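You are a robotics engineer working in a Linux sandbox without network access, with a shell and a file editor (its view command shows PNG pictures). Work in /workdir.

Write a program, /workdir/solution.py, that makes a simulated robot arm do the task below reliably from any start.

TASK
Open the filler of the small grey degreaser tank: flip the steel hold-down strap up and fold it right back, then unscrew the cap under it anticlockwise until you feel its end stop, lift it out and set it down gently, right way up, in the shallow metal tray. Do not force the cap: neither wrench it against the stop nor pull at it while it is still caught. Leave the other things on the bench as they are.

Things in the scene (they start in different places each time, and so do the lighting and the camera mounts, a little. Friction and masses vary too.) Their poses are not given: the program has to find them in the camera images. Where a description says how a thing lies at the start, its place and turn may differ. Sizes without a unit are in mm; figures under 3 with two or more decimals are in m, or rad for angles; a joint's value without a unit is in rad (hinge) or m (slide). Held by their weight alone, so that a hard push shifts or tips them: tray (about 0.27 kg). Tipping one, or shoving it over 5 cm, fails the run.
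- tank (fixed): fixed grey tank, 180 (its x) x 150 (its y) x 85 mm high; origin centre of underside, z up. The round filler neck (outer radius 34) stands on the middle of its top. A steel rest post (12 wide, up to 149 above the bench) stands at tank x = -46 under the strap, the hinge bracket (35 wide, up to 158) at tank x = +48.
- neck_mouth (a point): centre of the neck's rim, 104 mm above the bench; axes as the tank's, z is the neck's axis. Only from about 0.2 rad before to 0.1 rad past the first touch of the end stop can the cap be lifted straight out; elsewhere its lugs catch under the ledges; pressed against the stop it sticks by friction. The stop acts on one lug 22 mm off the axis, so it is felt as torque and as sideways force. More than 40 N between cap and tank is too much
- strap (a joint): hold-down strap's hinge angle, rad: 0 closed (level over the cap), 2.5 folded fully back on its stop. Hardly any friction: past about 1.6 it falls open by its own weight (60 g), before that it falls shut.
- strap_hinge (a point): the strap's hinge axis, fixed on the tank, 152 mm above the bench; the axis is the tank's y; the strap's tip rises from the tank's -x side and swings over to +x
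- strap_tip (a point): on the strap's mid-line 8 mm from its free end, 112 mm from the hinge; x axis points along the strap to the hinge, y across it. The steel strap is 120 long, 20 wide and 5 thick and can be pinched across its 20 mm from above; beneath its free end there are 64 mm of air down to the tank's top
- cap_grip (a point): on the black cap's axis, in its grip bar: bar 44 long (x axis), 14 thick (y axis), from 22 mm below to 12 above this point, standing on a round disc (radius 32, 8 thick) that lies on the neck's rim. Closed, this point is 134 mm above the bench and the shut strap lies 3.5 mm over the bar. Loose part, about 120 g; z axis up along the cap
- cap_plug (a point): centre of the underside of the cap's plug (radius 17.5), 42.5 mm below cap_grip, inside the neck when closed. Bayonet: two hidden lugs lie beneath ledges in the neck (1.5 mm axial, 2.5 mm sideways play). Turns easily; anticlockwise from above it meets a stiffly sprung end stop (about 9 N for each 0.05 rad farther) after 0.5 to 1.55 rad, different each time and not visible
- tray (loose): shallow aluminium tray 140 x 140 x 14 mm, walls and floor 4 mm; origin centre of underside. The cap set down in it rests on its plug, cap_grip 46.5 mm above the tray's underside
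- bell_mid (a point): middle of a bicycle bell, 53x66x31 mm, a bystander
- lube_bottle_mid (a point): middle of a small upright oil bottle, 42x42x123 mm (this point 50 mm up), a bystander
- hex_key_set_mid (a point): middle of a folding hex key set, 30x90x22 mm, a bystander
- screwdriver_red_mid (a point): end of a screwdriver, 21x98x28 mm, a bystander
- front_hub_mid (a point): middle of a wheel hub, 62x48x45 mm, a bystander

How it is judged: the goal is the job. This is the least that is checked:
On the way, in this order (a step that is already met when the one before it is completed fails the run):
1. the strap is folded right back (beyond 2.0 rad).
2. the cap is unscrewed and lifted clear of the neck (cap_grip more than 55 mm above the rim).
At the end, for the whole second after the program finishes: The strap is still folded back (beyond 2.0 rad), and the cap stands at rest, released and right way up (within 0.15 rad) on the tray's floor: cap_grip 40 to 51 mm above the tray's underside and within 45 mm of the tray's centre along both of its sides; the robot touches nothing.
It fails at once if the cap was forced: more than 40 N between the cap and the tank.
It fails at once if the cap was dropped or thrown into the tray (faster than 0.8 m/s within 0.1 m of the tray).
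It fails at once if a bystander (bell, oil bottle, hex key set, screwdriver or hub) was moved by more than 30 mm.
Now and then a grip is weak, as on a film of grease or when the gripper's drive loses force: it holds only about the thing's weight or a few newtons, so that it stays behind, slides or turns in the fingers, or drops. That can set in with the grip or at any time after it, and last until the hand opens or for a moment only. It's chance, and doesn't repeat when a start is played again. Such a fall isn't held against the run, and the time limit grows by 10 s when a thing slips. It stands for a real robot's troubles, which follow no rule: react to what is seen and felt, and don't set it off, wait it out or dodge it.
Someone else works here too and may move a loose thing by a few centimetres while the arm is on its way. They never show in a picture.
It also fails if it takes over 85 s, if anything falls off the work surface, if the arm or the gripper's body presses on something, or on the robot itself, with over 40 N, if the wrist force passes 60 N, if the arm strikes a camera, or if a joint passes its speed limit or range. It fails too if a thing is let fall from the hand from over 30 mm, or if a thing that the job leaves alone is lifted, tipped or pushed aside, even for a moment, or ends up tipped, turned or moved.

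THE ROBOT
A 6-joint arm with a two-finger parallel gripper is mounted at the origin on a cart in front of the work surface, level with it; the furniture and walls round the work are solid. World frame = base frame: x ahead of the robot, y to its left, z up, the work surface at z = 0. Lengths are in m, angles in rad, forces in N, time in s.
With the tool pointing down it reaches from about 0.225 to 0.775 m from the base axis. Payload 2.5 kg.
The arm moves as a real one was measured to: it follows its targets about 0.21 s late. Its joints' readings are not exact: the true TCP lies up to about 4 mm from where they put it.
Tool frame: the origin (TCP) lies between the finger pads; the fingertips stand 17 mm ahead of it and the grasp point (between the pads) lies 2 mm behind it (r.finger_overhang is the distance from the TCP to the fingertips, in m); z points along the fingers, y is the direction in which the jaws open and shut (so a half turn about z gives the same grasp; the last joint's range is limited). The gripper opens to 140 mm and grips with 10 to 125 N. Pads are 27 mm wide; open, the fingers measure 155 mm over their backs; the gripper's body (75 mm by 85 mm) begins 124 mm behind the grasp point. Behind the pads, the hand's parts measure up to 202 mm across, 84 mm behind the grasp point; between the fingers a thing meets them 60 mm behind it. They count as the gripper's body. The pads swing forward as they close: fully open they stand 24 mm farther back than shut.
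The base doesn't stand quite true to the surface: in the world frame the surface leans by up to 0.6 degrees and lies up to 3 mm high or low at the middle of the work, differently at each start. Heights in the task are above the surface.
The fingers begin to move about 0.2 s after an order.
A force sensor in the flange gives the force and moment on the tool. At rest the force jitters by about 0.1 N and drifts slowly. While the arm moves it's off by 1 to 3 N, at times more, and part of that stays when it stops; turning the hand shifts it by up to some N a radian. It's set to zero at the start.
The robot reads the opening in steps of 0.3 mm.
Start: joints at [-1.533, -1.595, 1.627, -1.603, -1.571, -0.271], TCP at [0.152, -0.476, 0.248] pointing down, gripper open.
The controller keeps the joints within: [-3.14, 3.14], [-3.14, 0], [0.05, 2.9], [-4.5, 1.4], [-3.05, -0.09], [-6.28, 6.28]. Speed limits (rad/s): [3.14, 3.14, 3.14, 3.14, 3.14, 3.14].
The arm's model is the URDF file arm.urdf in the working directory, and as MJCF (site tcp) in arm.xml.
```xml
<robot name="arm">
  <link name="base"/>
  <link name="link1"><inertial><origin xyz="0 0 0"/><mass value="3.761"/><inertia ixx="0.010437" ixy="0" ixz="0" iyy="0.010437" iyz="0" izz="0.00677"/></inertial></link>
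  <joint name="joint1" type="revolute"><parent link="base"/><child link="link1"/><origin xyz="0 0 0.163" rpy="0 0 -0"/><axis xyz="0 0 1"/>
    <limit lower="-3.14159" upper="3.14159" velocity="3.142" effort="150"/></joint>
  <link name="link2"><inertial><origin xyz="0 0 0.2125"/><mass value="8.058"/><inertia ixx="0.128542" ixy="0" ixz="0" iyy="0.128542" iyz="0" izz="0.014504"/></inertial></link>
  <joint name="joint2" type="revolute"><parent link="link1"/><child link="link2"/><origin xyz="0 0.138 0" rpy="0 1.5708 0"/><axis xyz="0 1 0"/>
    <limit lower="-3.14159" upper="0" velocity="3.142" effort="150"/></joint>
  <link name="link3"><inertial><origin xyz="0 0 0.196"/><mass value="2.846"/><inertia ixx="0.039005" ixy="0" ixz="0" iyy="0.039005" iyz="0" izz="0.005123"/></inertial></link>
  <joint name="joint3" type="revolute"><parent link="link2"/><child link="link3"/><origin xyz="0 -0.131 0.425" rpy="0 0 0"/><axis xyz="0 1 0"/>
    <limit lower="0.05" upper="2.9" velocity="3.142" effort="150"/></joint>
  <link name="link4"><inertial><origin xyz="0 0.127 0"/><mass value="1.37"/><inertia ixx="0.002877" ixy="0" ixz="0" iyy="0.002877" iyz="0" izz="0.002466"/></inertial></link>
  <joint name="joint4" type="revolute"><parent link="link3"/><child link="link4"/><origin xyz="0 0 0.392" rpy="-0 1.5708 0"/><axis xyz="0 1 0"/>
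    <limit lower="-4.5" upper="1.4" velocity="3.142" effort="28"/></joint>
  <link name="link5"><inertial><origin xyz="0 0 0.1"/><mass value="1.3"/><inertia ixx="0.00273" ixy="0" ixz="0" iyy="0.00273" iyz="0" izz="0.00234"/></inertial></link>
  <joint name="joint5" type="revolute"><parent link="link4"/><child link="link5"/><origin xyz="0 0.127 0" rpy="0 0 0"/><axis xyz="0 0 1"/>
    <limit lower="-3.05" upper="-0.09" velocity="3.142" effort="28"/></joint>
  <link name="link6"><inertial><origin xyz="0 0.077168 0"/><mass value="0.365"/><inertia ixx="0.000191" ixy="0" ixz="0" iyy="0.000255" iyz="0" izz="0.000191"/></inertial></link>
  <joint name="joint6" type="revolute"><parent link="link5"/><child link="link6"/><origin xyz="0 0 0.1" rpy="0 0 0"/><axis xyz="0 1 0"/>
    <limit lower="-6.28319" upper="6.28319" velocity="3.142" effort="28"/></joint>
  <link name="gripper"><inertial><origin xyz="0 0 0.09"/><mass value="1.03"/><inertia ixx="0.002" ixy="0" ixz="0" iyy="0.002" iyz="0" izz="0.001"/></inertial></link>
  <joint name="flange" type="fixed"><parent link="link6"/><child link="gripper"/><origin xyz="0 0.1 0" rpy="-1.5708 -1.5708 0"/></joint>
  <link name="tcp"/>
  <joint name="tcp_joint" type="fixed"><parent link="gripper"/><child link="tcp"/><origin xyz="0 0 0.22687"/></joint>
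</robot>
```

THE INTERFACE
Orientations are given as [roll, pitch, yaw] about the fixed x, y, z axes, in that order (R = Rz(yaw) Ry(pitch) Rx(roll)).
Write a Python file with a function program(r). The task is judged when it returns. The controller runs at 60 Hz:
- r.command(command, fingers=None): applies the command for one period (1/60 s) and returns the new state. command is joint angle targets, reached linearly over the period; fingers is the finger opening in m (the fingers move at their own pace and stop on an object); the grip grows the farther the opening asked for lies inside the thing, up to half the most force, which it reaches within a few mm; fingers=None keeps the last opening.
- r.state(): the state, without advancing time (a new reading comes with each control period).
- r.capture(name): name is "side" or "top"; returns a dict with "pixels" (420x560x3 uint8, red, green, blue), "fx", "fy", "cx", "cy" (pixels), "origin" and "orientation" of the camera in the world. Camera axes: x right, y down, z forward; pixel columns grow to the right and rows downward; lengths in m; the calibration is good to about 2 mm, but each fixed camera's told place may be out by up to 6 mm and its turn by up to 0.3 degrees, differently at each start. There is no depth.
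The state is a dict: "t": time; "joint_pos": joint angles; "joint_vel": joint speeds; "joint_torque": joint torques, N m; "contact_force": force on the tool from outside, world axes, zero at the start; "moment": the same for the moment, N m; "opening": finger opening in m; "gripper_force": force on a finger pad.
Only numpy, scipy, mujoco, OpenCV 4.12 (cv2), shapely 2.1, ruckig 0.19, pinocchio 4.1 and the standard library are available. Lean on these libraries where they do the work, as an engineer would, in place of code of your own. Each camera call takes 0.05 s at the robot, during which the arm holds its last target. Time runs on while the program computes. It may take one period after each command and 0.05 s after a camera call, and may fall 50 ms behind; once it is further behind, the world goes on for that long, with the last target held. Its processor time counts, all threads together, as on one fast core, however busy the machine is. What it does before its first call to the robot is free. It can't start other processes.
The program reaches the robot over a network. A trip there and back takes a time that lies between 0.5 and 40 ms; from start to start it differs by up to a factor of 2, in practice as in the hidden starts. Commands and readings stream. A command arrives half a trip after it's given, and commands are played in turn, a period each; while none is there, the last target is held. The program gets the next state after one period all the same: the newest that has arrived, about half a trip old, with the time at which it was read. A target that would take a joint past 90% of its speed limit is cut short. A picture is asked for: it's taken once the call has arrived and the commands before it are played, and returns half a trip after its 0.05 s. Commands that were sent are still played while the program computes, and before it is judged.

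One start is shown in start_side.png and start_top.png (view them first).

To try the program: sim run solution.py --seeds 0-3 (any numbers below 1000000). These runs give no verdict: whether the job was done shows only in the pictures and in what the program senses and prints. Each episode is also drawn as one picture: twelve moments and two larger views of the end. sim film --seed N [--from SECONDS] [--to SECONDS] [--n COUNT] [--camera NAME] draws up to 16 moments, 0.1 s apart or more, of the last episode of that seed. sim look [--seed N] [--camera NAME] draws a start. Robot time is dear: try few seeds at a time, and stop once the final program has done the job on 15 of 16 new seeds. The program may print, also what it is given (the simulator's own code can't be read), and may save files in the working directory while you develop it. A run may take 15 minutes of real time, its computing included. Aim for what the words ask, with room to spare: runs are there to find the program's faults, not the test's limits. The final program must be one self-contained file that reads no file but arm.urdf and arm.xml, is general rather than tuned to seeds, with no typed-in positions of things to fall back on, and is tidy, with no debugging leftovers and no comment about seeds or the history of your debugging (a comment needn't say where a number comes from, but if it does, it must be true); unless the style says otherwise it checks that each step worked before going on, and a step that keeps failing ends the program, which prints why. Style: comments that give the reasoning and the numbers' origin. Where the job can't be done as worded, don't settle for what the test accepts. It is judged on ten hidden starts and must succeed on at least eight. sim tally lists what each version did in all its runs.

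View /workdir/start_side.png

View /workdir/start_top.png

```bash
cd /workdir; ls -la; cat arm.xml; sim --help; nproc; python -V
```

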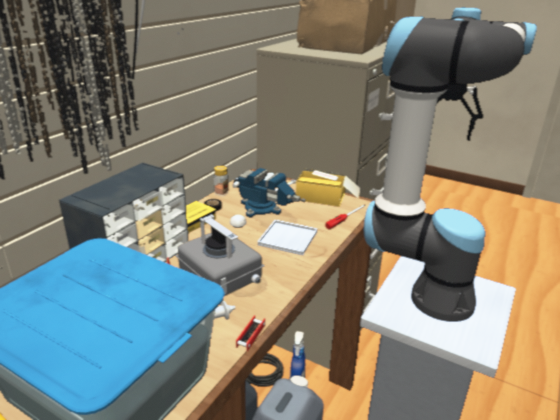

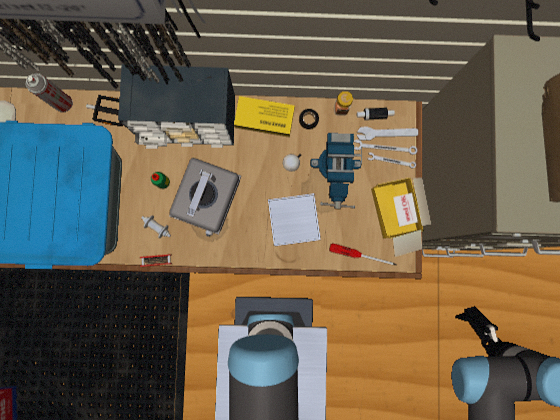

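```text
total 736
drwxr-xr-x  3 agent agent   4096 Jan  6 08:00 .
drwxr-xr-x 23 root  root    4096 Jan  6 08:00 ..
-rw-r--r--  1 agent agent   2854 Jan  1  1970 arm.urdf
-rw-r--r--  1 agent agent   1910 Jan  1  1970 arm.xml
drwxr-xr-x  2 agent agent   4096 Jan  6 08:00 pics
-rw-r--r--  1 agent agent 314187 Jan  1  1970 start_side.png
-rw-r--r--  1 agent agent 415298 Jan  1  1970 start_top.png
<mujoco model="arm">
  <compiler angle="radian" eulerseq="XYZ"/>
  <worldbody>
    <body name="link1" pos="0 0 0.163" euler="0 0 -0">
      <joint name="joint1" axis="0 0 1" range="-3.14159 3.14159" armature="2.92"/>
      <inertial pos="0 0 0" mass="3.761" fullinertia="0.010437 0.010437 0.00677 0 0 0"/>
      <body name="link2" pos="0 0.138 0" euler="0 1.5708 0">
        <joint name="joint2" axis="0 1 0" range="-3.14159 0" armature="2.93"/>
        <inertial pos="0 0 0.2125" mass="8.058" fullinertia="0.128542 0.128542 0.014504 0 0 0"/>
        <body name="link3" pos="0 -0.131 0.425" euler="0 0 0">
          <joint name="joint3" axis="0 1 0" range="0.05 2.9" armature="2.59"/>
          <inertial pos="0 0 0.196" mass="2.846" fullinertia="0.039005 0.039005 0.005123 0 0 0"/>
          <body name="link4" pos="0 0 0.392" euler="-0 1.5708 0">
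            <joint name="joint4" axis="0 1 0" range="-4.5 1.4" armature="0.304"/>
            <inertial pos="0 0.127 0" mass="1.37" fullinertia="0.002877 0.002877 0.002466 0 0 0"/>
            <body name="link5" pos="0 0.127 0" euler="0 0 0">
              <joint name="joint5" axis="0 0 1" range="-3.05 -0.09" armature="0.299"/>
              <inertial pos="0 0 0.1" mass="1.3" fullinertia="0.00273 0.00273 0.00234 0 0 0"/>
              <body name="link6" pos="0 0 0.1" euler="0 0 0">
                <joint name="joint6" axis="0 1 0" range="-6.28319 6.28319" armature="0.292"/>
                <inertial pos="0 0.077168 0" mass="0.365" fullinertia="0.000191 0.000255 0.000191 0 0 0"/>
                <body name="gripper" pos="0 0.1 0" euler="-1.5708 -1.5708 0">
                  <inertial pos="0 0 0.090" mass="1.03" diaginertia="0.002 0.002 0.001"/>
                  <site name="tcp" pos="0 0 0.22687"/>
                </body>
              </body>
            </body>
          </body>
        </body>
      </body>
    </body>
  </worldbody>
</mujoco>usage: sim [-h] {run,look,film,tally} ...

positional arguments:
  {run,look,film,tally}

options:
  -h, --help            show this help message and exit
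4
Python 3.13.15
```

```bash
cd /workdir; sim run --help; sim look --help; sim film --help; sim tally --help; ls pics; python -c "
import cv2
a=cv2.imread('start_top.png');b=cv2.imread('start_side.png')
cv2.imwrite('/tmp/a.png',cv2.resize(a[130:280,130:340],None,fx=6,fy=6,interpolation=cv2.INTER_CUBIC))
cv2.imwrite('/tmp/b.png',cv2.resize(b[180:330,150:350],None,fx=6,fy=6,interpolation=cv2.INTER_CUBIC))"
```

View /tmp/a.png

View /tmp/b.png

```text
usage: sim run [-h] [--seeds SEEDS] [--film] program

positional arguments:
  program

options:
  -h, --help     show this help message and exit
  --seeds SEEDS
  --film
usage: sim look [-h] [--seed SEED] [--camera CAMERA]

options:
  -h, --help       show this help message and exit
  --seed SEED
  --camera CAMERA
usage: sim film [-h] [--seed SEED] [--from START] [--to STOP] [--n N]
                [--camera CAMERA]

options:
  -h, --help       show this help message and exit
  --seed SEED
  --from START
  --to STOP
  --n N
  --camera CAMERA
usage: sim tally [-h] [program]

positional arguments:
  program

options:
  -h, --help  show this help message and exit
```

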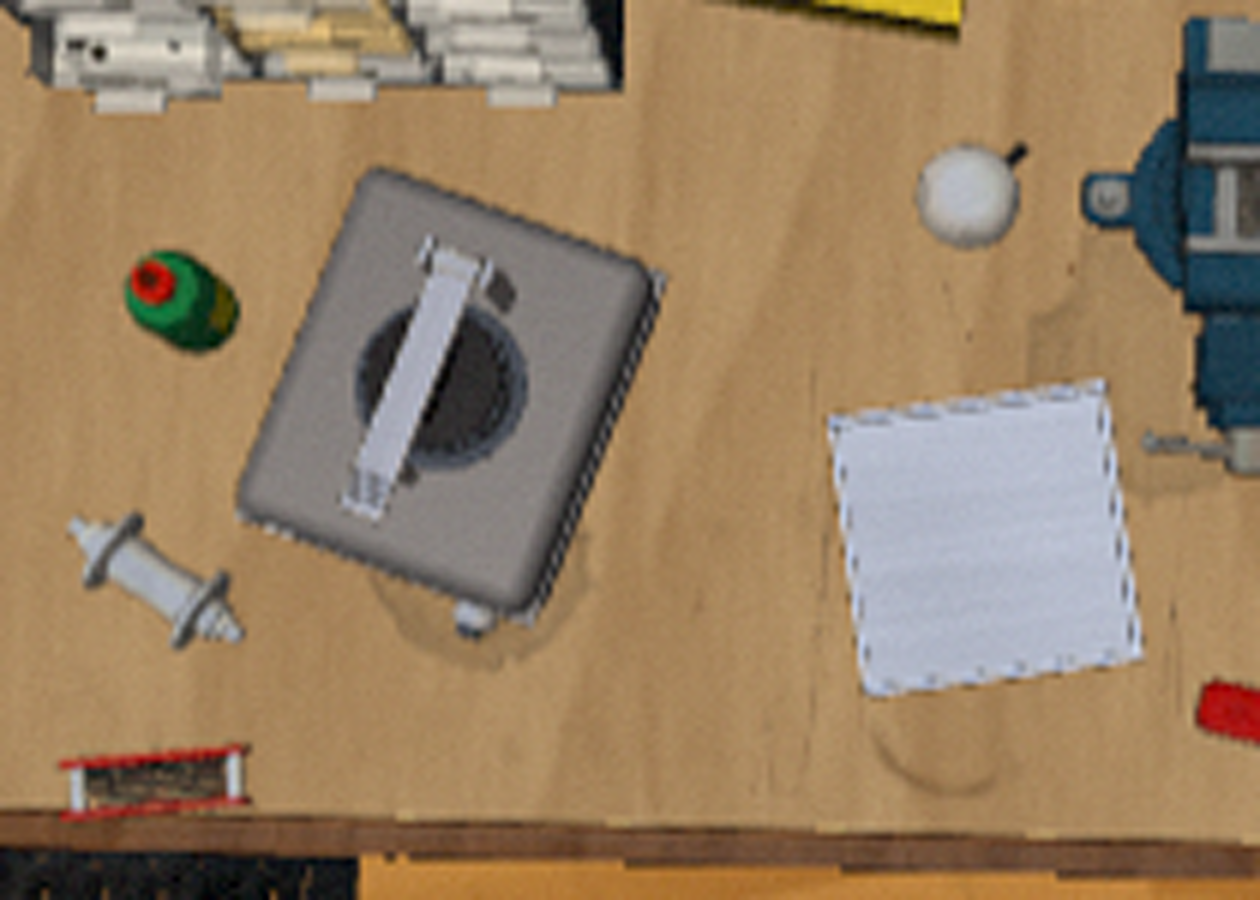

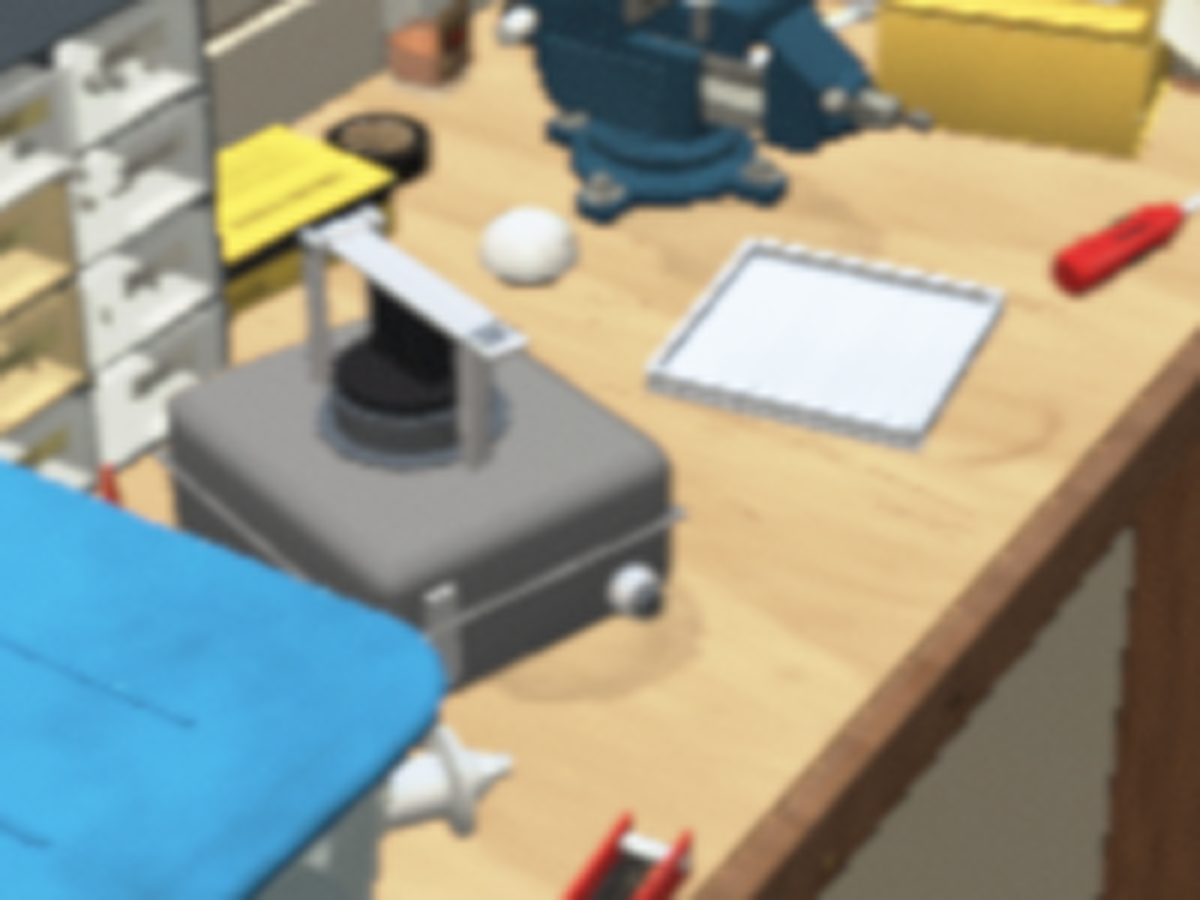

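```bash
cd /workdir; for s in 1 2 3; do sim look --seed $s; done; sim look --seed 1 --camera top; ls -la pics; sim tally
```

```text
picture: /workdir/pics/look_1.png
picture: /workdir/pics/look_2.png
picture: /workdir/pics/look_3.png
picture: /workdir/pics/look_4.png
total 1324
drwxr-xr-x 2 agent agent   4096 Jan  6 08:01 .
drwxr-xr-x 3 agent agent   4096 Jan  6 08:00 ..
-rw-r--r-- 1 agent agent 306535 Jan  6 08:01 look_1.png
-rw-r--r-- 1 agent agent 312332 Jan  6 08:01 look_2.png
-rw-r--r-- 1 agent agent 310914 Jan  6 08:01 look_3.png
-rw-r--r-- 1 agent agent 410343 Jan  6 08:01 look_4.png
no runs yet
```

```bash
cd /workdir; mkdir -p dev/look; rm pics/*; for s in $(seq 0 23); do for c in top side; do f=$(sim look --seed $s --camera $c | awk '{print $2}'); mv $f dev/look/${c}_$s.png; done; done
python -c "
import cv2,numpy as np
for c,sl in (('top',np.s_[70:300,80:440]),('side',np.s_[140:370,70:430])):
  im=[cv2.imread(f'dev/look/{c}_{s}.png')[sl] for s in range(24)]
  cv2.imwrite(f'/tmp/{c}.png',np.vstack([np.hstack(im[i*4:i*4+4]) for i in range(6)]))
"; sim tally
```

View /tmp/top.png

View /tmp/side.png

```text
no runs yet
```

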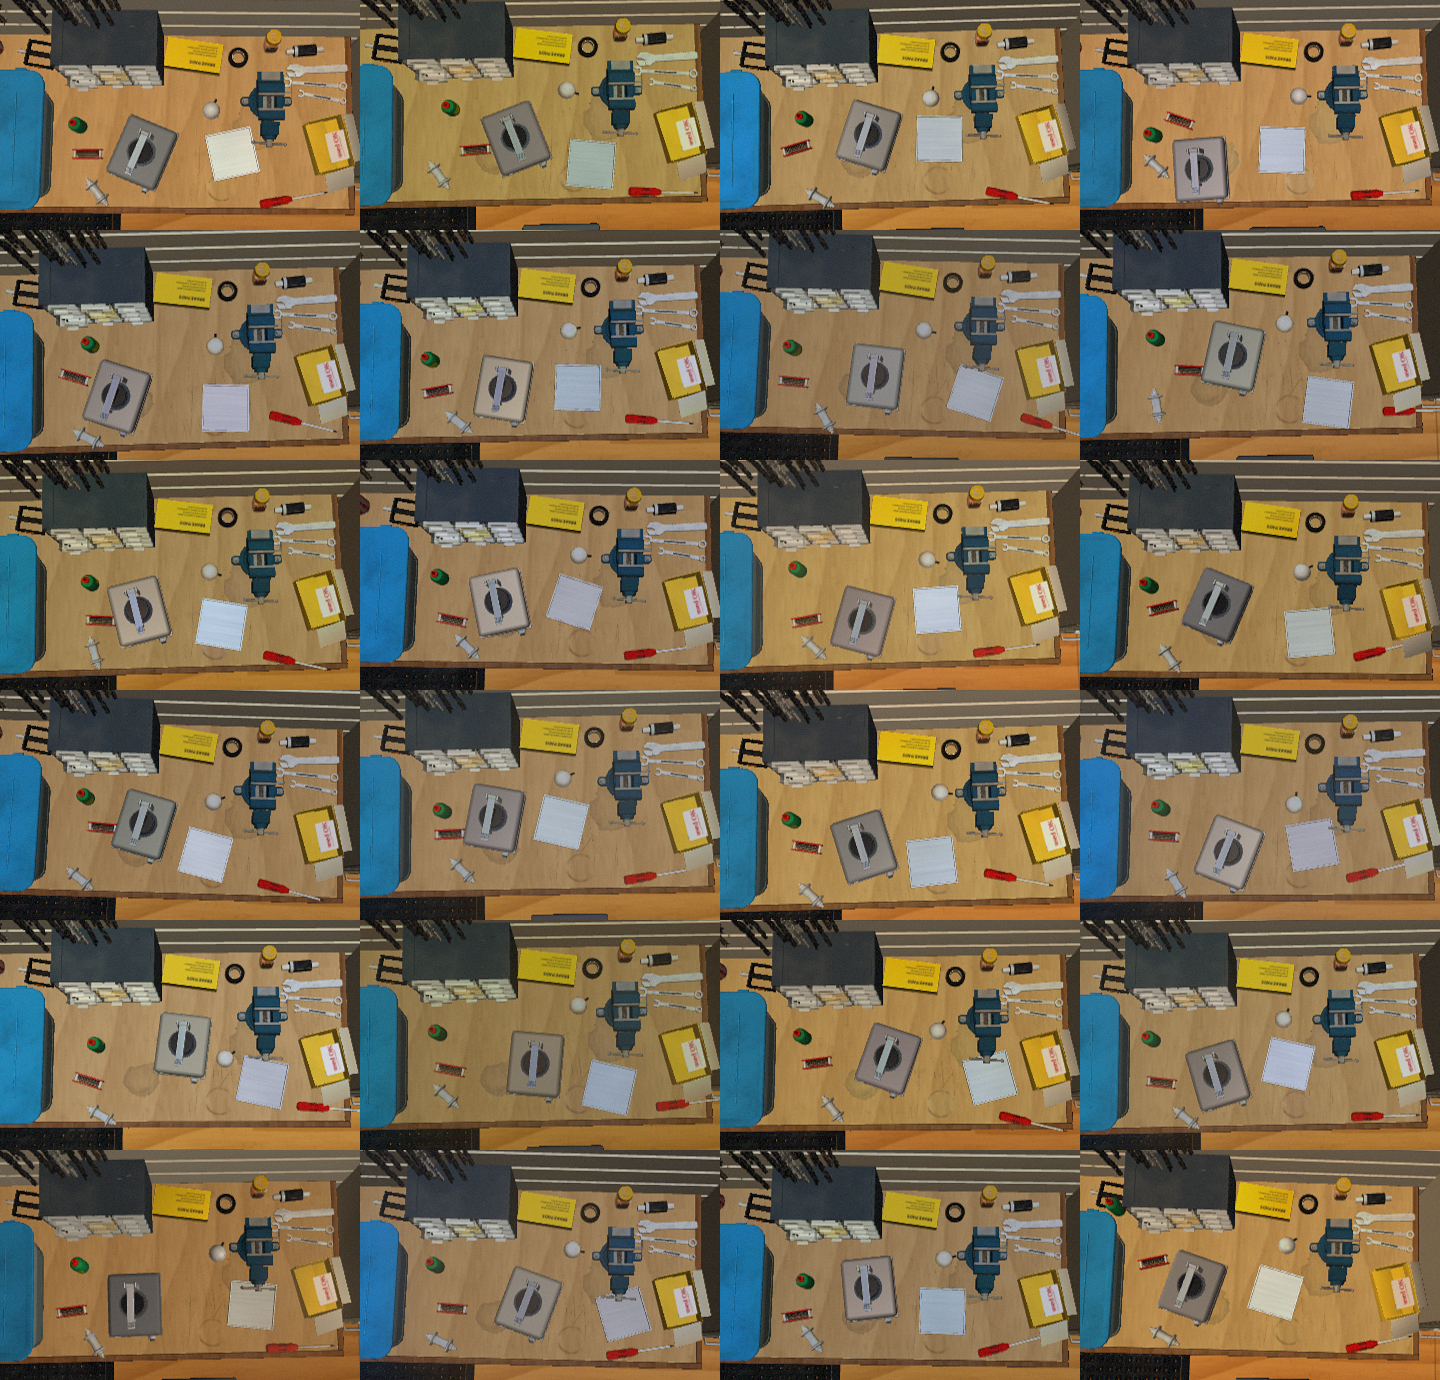

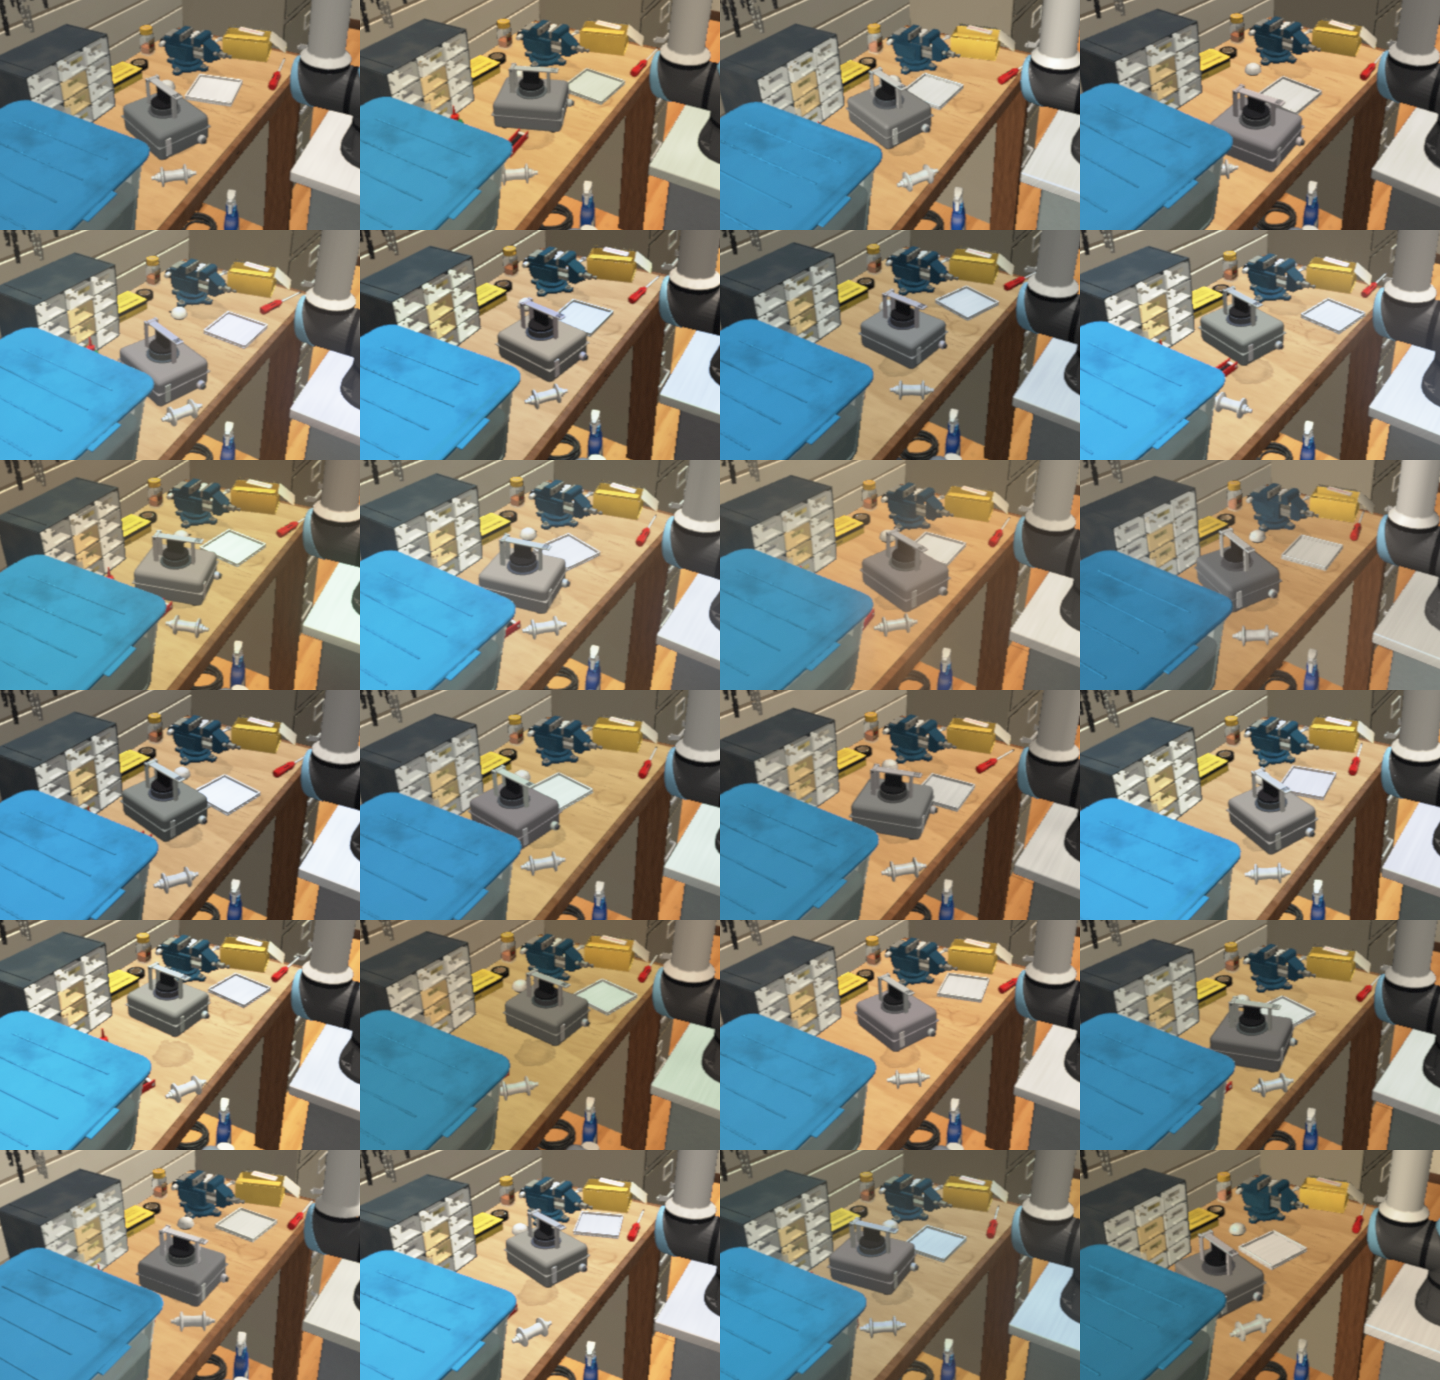

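```bash
cd /workdir; mkdir -p dev/data; cat > dev/grab.py <<'E'
import pickle, os, numpy as np
def program(r):
    d={c:r.capture(c) for c in ("top","side")}
    d["top2"]=r.capture("top")
    d["state"]=r.state()
    n=len(os.listdir("/workdir/dev/data"))
    pickle.dump(d,open(f"/workdir/dev/data/g{n:03d}_{abs(hash(d['top']['pixels'].tobytes()))%10000}.pkl","wb"))
    for c in ("top","side"): print(c,{k:np.round(v,4) for k,v in d[c].items() if k!="pixels"})
    print(d["state"])
E
time sim run dev/grab.py --seeds 0-1; ls dev/data
```

```text
seed 0: ran (1.46 s)
  peaks (forces smoothed over 0.04 s; joint_speed as a share of its limit): {'wrist_N': 0.03, 'joint_speed': 0.0}
  printed:
    top {'fx': np.float64(472.1174), 'fy': np.float64(472.1174), 'cx': np.float64(283.6078), 'cy': np.float64(213.0782), 'origin': array([0.3686, 0.007 , 1.4231]), 'orientation': array([-3.0389,  0.0037, -1.5681])}
    side {'fx': np.float64(472.7734), 'fy': np.float64(472.7734), 'cx': np.float64(273.0781), 'cy': np.float64(202.5083), 'origin': array([-0.1179,  0.9975,  0.7355]), 'orientation': array([-2.0568,  0.0163, -2.6148])}
    {'t': 0.1583, 'joint_pos': array([-1.5333  , -1.5945  ,  1.6272  , -1.6035  , -1.5708  , -0.271296]), 'joint_vel': array([-5.60368494e-04, -7.63146282e-04, -4.35066430e-04, -5.69316288e-04,
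           -1.21962911e-04, -9.45838022e-06]), 'joint_torque': array([-7.24228720e-02, -2.25235745e+01, -2.37229180e+01, -2.65155237e+00,
            2.61605054e-03, -8.95288927e-03]), 'contact_force': array([-0.21486264,  0.15817233, -0.1910803 ]), 'moment': array([-0.01056592,  0.00017457, -0.01302095]), 'gripper_force': 0.0, 'opening': 0.14009999999999997}
seed 1: ran (1.45 s)
  peaks (forces smoothed over 0.04 s; joint_speed as a share of its limit): {'wrist_N': 0.03, 'joint_speed': 0.0}
  printed:
    top {'fx': np.float64(472.1174), 'fy': np.float64(472.1174), 'cx': np.float64(283.6078), 'cy': np.float64(213.0782), 'origin': array([0.3799, 0.005 , 1.4166]), 'orientation': array([-3.0715, -0.0058, -1.59  ])}
    side {'fx': np.float64(472.7734), 'fy': np.float64(472.7734), 'cx': np.float64(273.0781), 'cy': np.float64(202.5083), 'origin': array([-0.0942,  1.007 ,  0.7546]), 'orientation': array([-2.0761e+00, -9.0000e-04, -2.6321e+00])}
    {'t': 0.15, 'joint_pos': array([-1.5333  , -1.5945  ,  1.6272  , -1.6035  , -1.5708  , -0.271296]), 'joint_vel': array([ 0.00011425,  0.00047112, -0.00036097,  0.00084587, -0.00043717,
           -0.00053896]), 'joint_torque': array([  0.20911242, -22.76807277, -23.71411172,  -2.61879424,
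             0.03757593,  -0.02854397]), 'contact_force': array([ 0.13673405, -0.02832707,  0.01522597]), 'moment': array([ 0.00096194, -0.00060908,  0.00512484]), 'gripper_force': 0.0, 'opening': 0.14009999999999997}
2 run
g000_7262.pkl
g001_8638.pkl

real	0m5.551s
user	0m0.047s
sys	0m0.001s
```

```bash
cd /workdir; sim run dev/grab.py --seeds 2-21 | grep -E "^seed|top \{" | cut -c1-220 | grep top | cut -c130-; ls dev/data; ls pics | head; sim tally
```

```text
: array([ 0.3519, -0.0133,  1.4438]), 'orientation': array([-3.0405,  0.0127, -1.6001])}
: array([ 0.3554, -0.0079,  1.4359]), 'orientation': array([-3.0459,  0.0066, -1.5832])}
: array([0.3783, 0.0059, 1.416 ]), 'orientation': array([-3.0412, -0.0062, -1.6031])}
: array([ 0.3437, -0.0094,  1.4429]), 'orientation': array([-3.0296,  0.0068, -1.591 ])}
: array([ 0.3616, -0.0174,  1.4443]), 'orientation': array([-3.0519,  0.0041, -1.5461])}
: array([0.3622, 0.003 , 1.4123]), 'orientation': array([-3.0533, -0.0198, -1.5855])}
: array([0.3486, 0.0109, 1.4351]), 'orientation': array([-3.0299, -0.0141, -1.5985])}
: array([0.3499, 0.0032, 1.4422]), 'orientation': array([-3.0337,  0.0082, -1.5601])}
: array([ 0.3672, -0.0066,  1.4486]), 'orientation': array([-3.0521, -0.0077, -1.6001])}
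: array([0.3402, 0.0058, 1.4104]), 'orientation': array([-3.017 , -0.0036, -1.5608])}
: array([3.4040e-01, 1.3000e-03, 1.4449e+00]), 'orientation': array([-3.0293, -0.0074, -1.5
: array([ 0.3777, -0.016 ,  1.4231]), 'orientation': array([-3.0609,  0.0202, -1.5884])}
: array([0.338 , 0.0037, 1.413 ]), 'orientation': array([-3.0151,  0.0043, -1.5926])}
: array([ 0.346 , -0.0247,  1.4101]), 'orientation': array([-3.0313,  0.0242, -1.576 ])}
: array([0.3432, 0.0026, 1.4478]), 'orientation': array([-3.0400e+00, -1.0000e-03, -1.5746e
: array([ 3.6230e-01, -5.0000e-04,  1.4122e+00]), 'orientation': array([-3.0569,  0.005 , -
: array([ 0.3273, -0.0117,  1.4393]), 'orientation': array([-3.0185,  0.0199, -1.5784])}
: array([ 0.3416, -0.0138,  1.4411]), 'orientation': array([-3.0261,  0.0123, -1.5881])}
: array([0.3662, 0.0182, 1.4399]), 'orientation': array([-3.05  , -0.0275, -1.5909])}
: array([ 0.3813, -0.0017,  1.452 ]), 'orientation': array([-3.0412, -0.0069, -1.5481])}
g000_7262.pkl
g001_8638.pkl
g002_9571.pkl
g003_8074.pkl
g004_6316.pkl
g005_3243.pkl
g006_1293.pkl
g007_6311.pkl
g008_3599.pkl
g009_9689.pkl
g010_3581.pkl
g011_9923.pkl
g012_8783.pkl
g013_9085.pkl
g014_1529.pkl
g015_9173.pkl
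g016_6513.pkl
g017_8573.pkl
g018_7860.pkl
g019_8216.pkl
g020_864.pkl
g021_4423.pkl
version 1, dev/grab.py: 22 runs, on seeds 0-21; peak wrist force 0 N, highest fall 0 mm, largest shift of a thing to be left alone 0 mm
The program as it stands hasn't run.
```

```bash
cd /workdir; cat > dev/u.py <<'E'
import pickle,glob,numpy as np,cv2
from scipy.spatial.transform import Rotation as Rot
def load(i): return pickle.load(open(glob.glob(f'/workdir/dev/data/g{i:03d}_*')[0],'rb'))
def proj(c,P):
    R=Rot.from_euler('xyz',c['orientation']).as_matrix()
    Q=(np.asarray(P)-c['origin'])@R
    return np.stack([c['fx']*Q[...,0]/Q[...,2]+c['cx'],c['fy']*Q[...,1]/Q[...,2]+c['cy']],-1)
def ray(c,u,v):
    R=Rot.from_euler('xyz',c['orientation']).as_matrix()
    d=R@np.array([(u-c['cx'])/c['fx'],(v-c['cy'])/c['fy'],1]);return d/np.linalg.norm(d)
def rect(c,z,x0,x1,y0,y1,s):
    X,Y=np.meshgrid(np.arange(x1,x0,-s),np.arange(y1,y0,-s),indexing='ij')
    uv=proj(c,np.stack([X,Y,X*0+z],-1)).astype(np.float32)
    return cv2.remap(c['pixels'],uv[...,0],uv[...,1],cv2.INTER_CUBIC)
def tri(d,a,b):
    A=np.zeros((3,3));B=np.zeros(3)
    for c,p in ((d['top'],a),(d['side'],b)):
        r=ray(c,*p);M=np.eye(3)-np.outer(r,r);A+=M;B+=M@c['origin']
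    return np.linalg.solve(A,B)
E
cd dev; python -c "
from u import *
d=load(0)
for c in ('top','side'):
  cv2.imwrite(f'/tmp/{c}.png',cv2.resize(d[c]['pixels'][...,::-1],None,fx=3,fy=3,interpolation=cv2.INTER_CUBIC))
im=[rect(load(i)['top'],.15,.3,.62,0.0,.32,.001)[...,::-1] for i in range(20)]
cv2.imwrite('/tmp/a.png',np.vstack([np.hstack(im[i*5:i*5+5]) for i in range(4)]))
"
```

View /tmp/a.png

View /tmp/top.png

View /tmp/side.png

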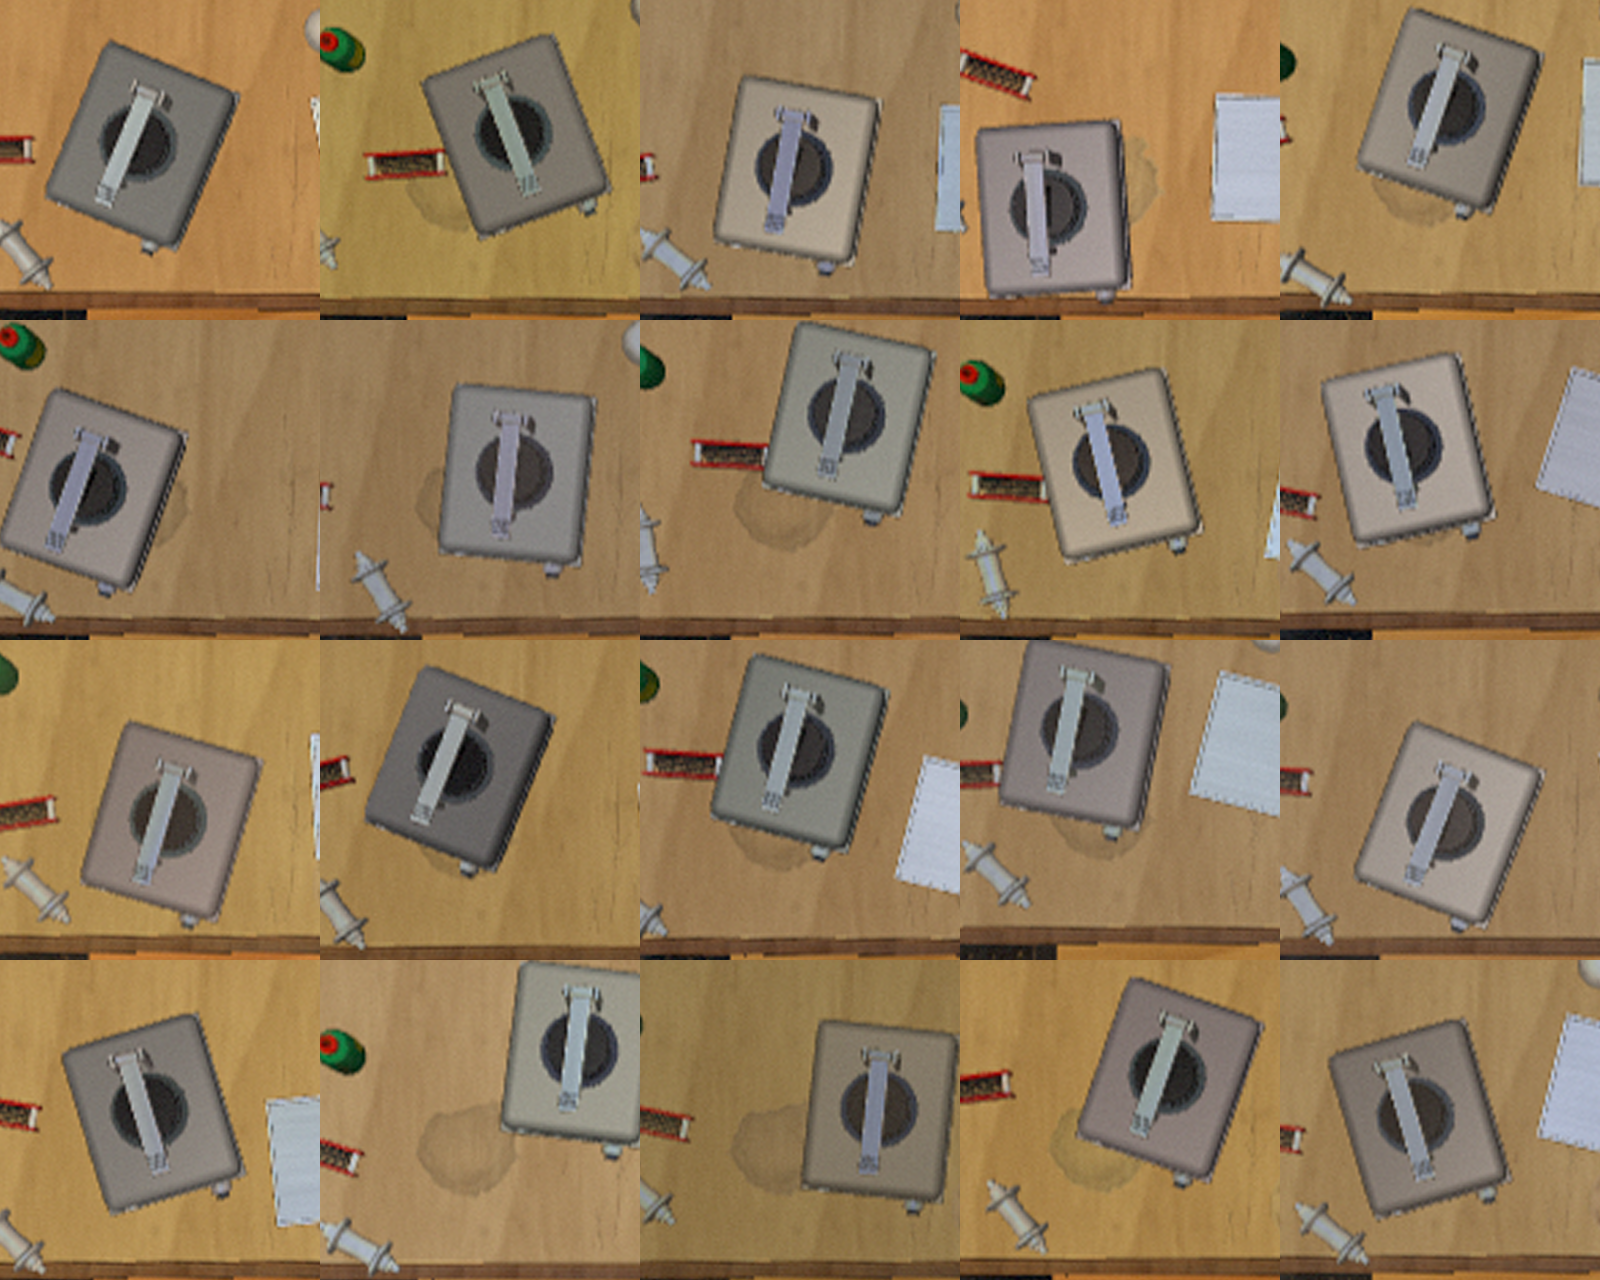

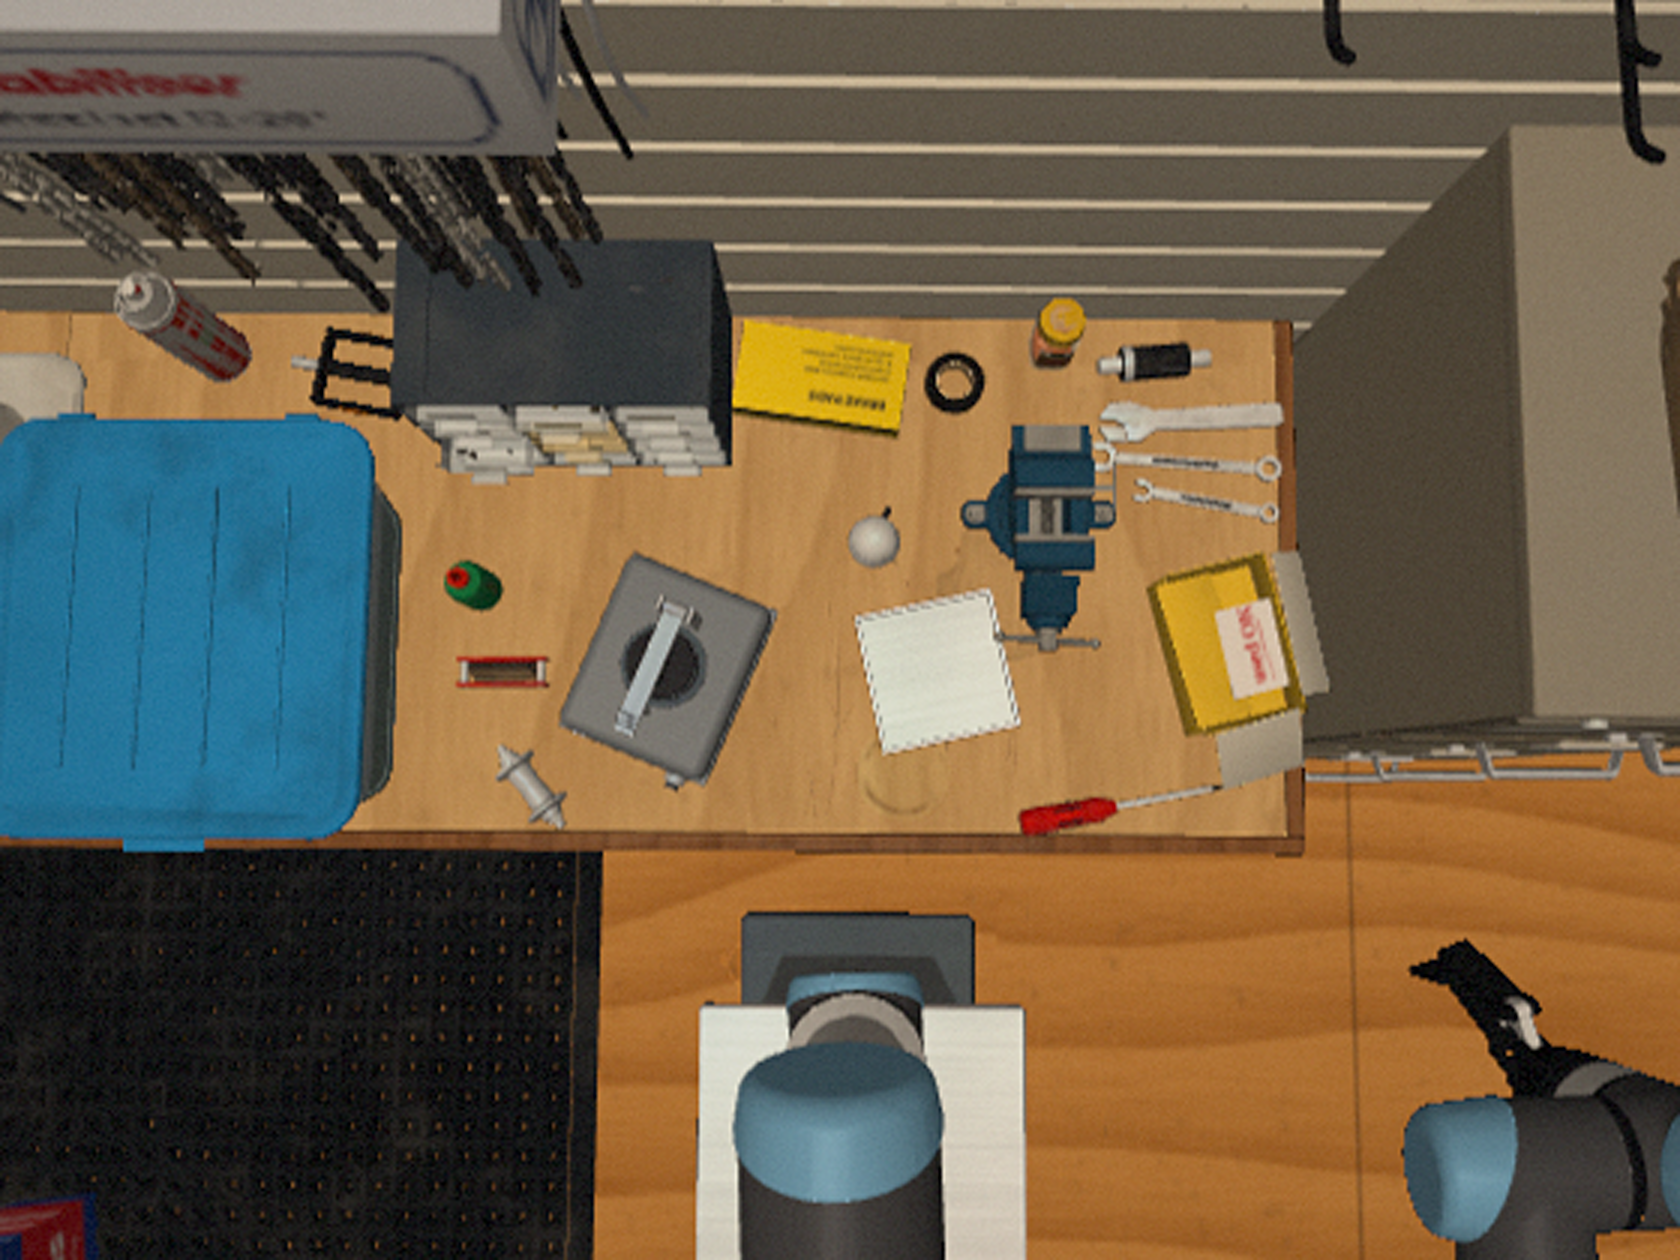

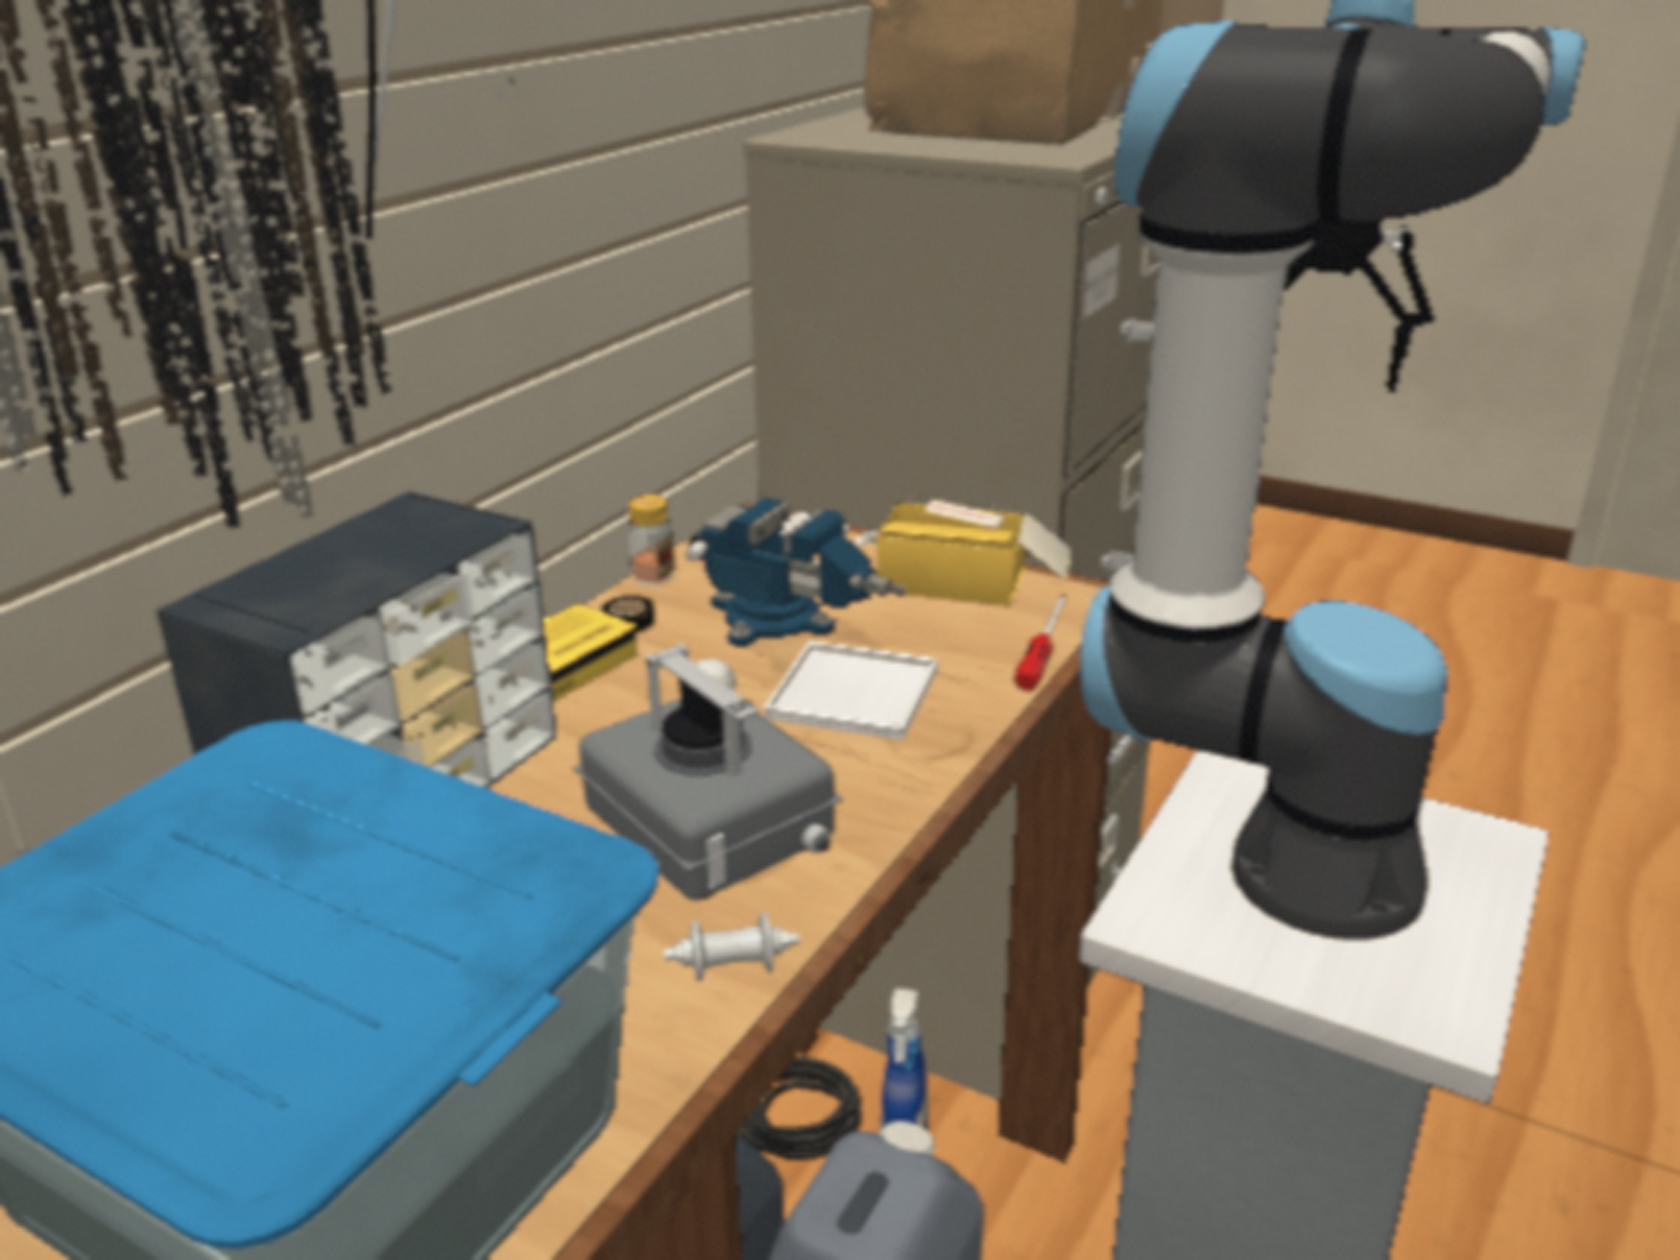

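```bash
cd /workdir/dev; python -c "
from u import *
d=load(0)
f=lambda p:((p[0]+.5)/3-.5,(p[1]+.5)/3-.5)
for n,a,b in [('drawer top front right',(712,405),(530,525)),('drawer top front left',(392,403),(295,655)),('vice nut',(1047,642),(885,585)),('vice jaw near left',(1014,535),(828,515)),('vice nose',(1022,575),(850,545)),('cabinet top corner',(1530,715),(1085,175)),('bluebox',(365,830),(655,875)),('strap tip',(624,733),(750,712)),('hinge',(677,606),(668,657))]:
  print(n,tri(d,f(a),f(b)).round(3))
def at(c,p,z):
  r=ray(c,*f(p));return c['origin']+r*(z-c['origin'][2])/r[2]
for n,p in [('edge',(900,850)),('back',(900,318)),('right',(1300,800))]: print(n,at(d['top'],p,0))
"
```

```text
drawer top front right [0.698 0.133 0.214]
drawer top front left [0.694 0.408 0.22 ]
vice nut [ 0.504 -0.178  0.061]
vice jaw near left [ 0.577 -0.147  0.141]
vice nose [ 0.55  -0.155  0.108]
cabinet top corner [ 0.417 -0.461  0.438]
bluebox [0.332 0.44  0.174]
strap tip [0.414 0.216 0.147]
hinge [0.528 0.169 0.142]
edge [ 0.30555007 -0.03576134  0.        ]
back [ 0.85032933 -0.0362089   0.        ]
right [ 0.35605379 -0.43466391  0.        ]
```

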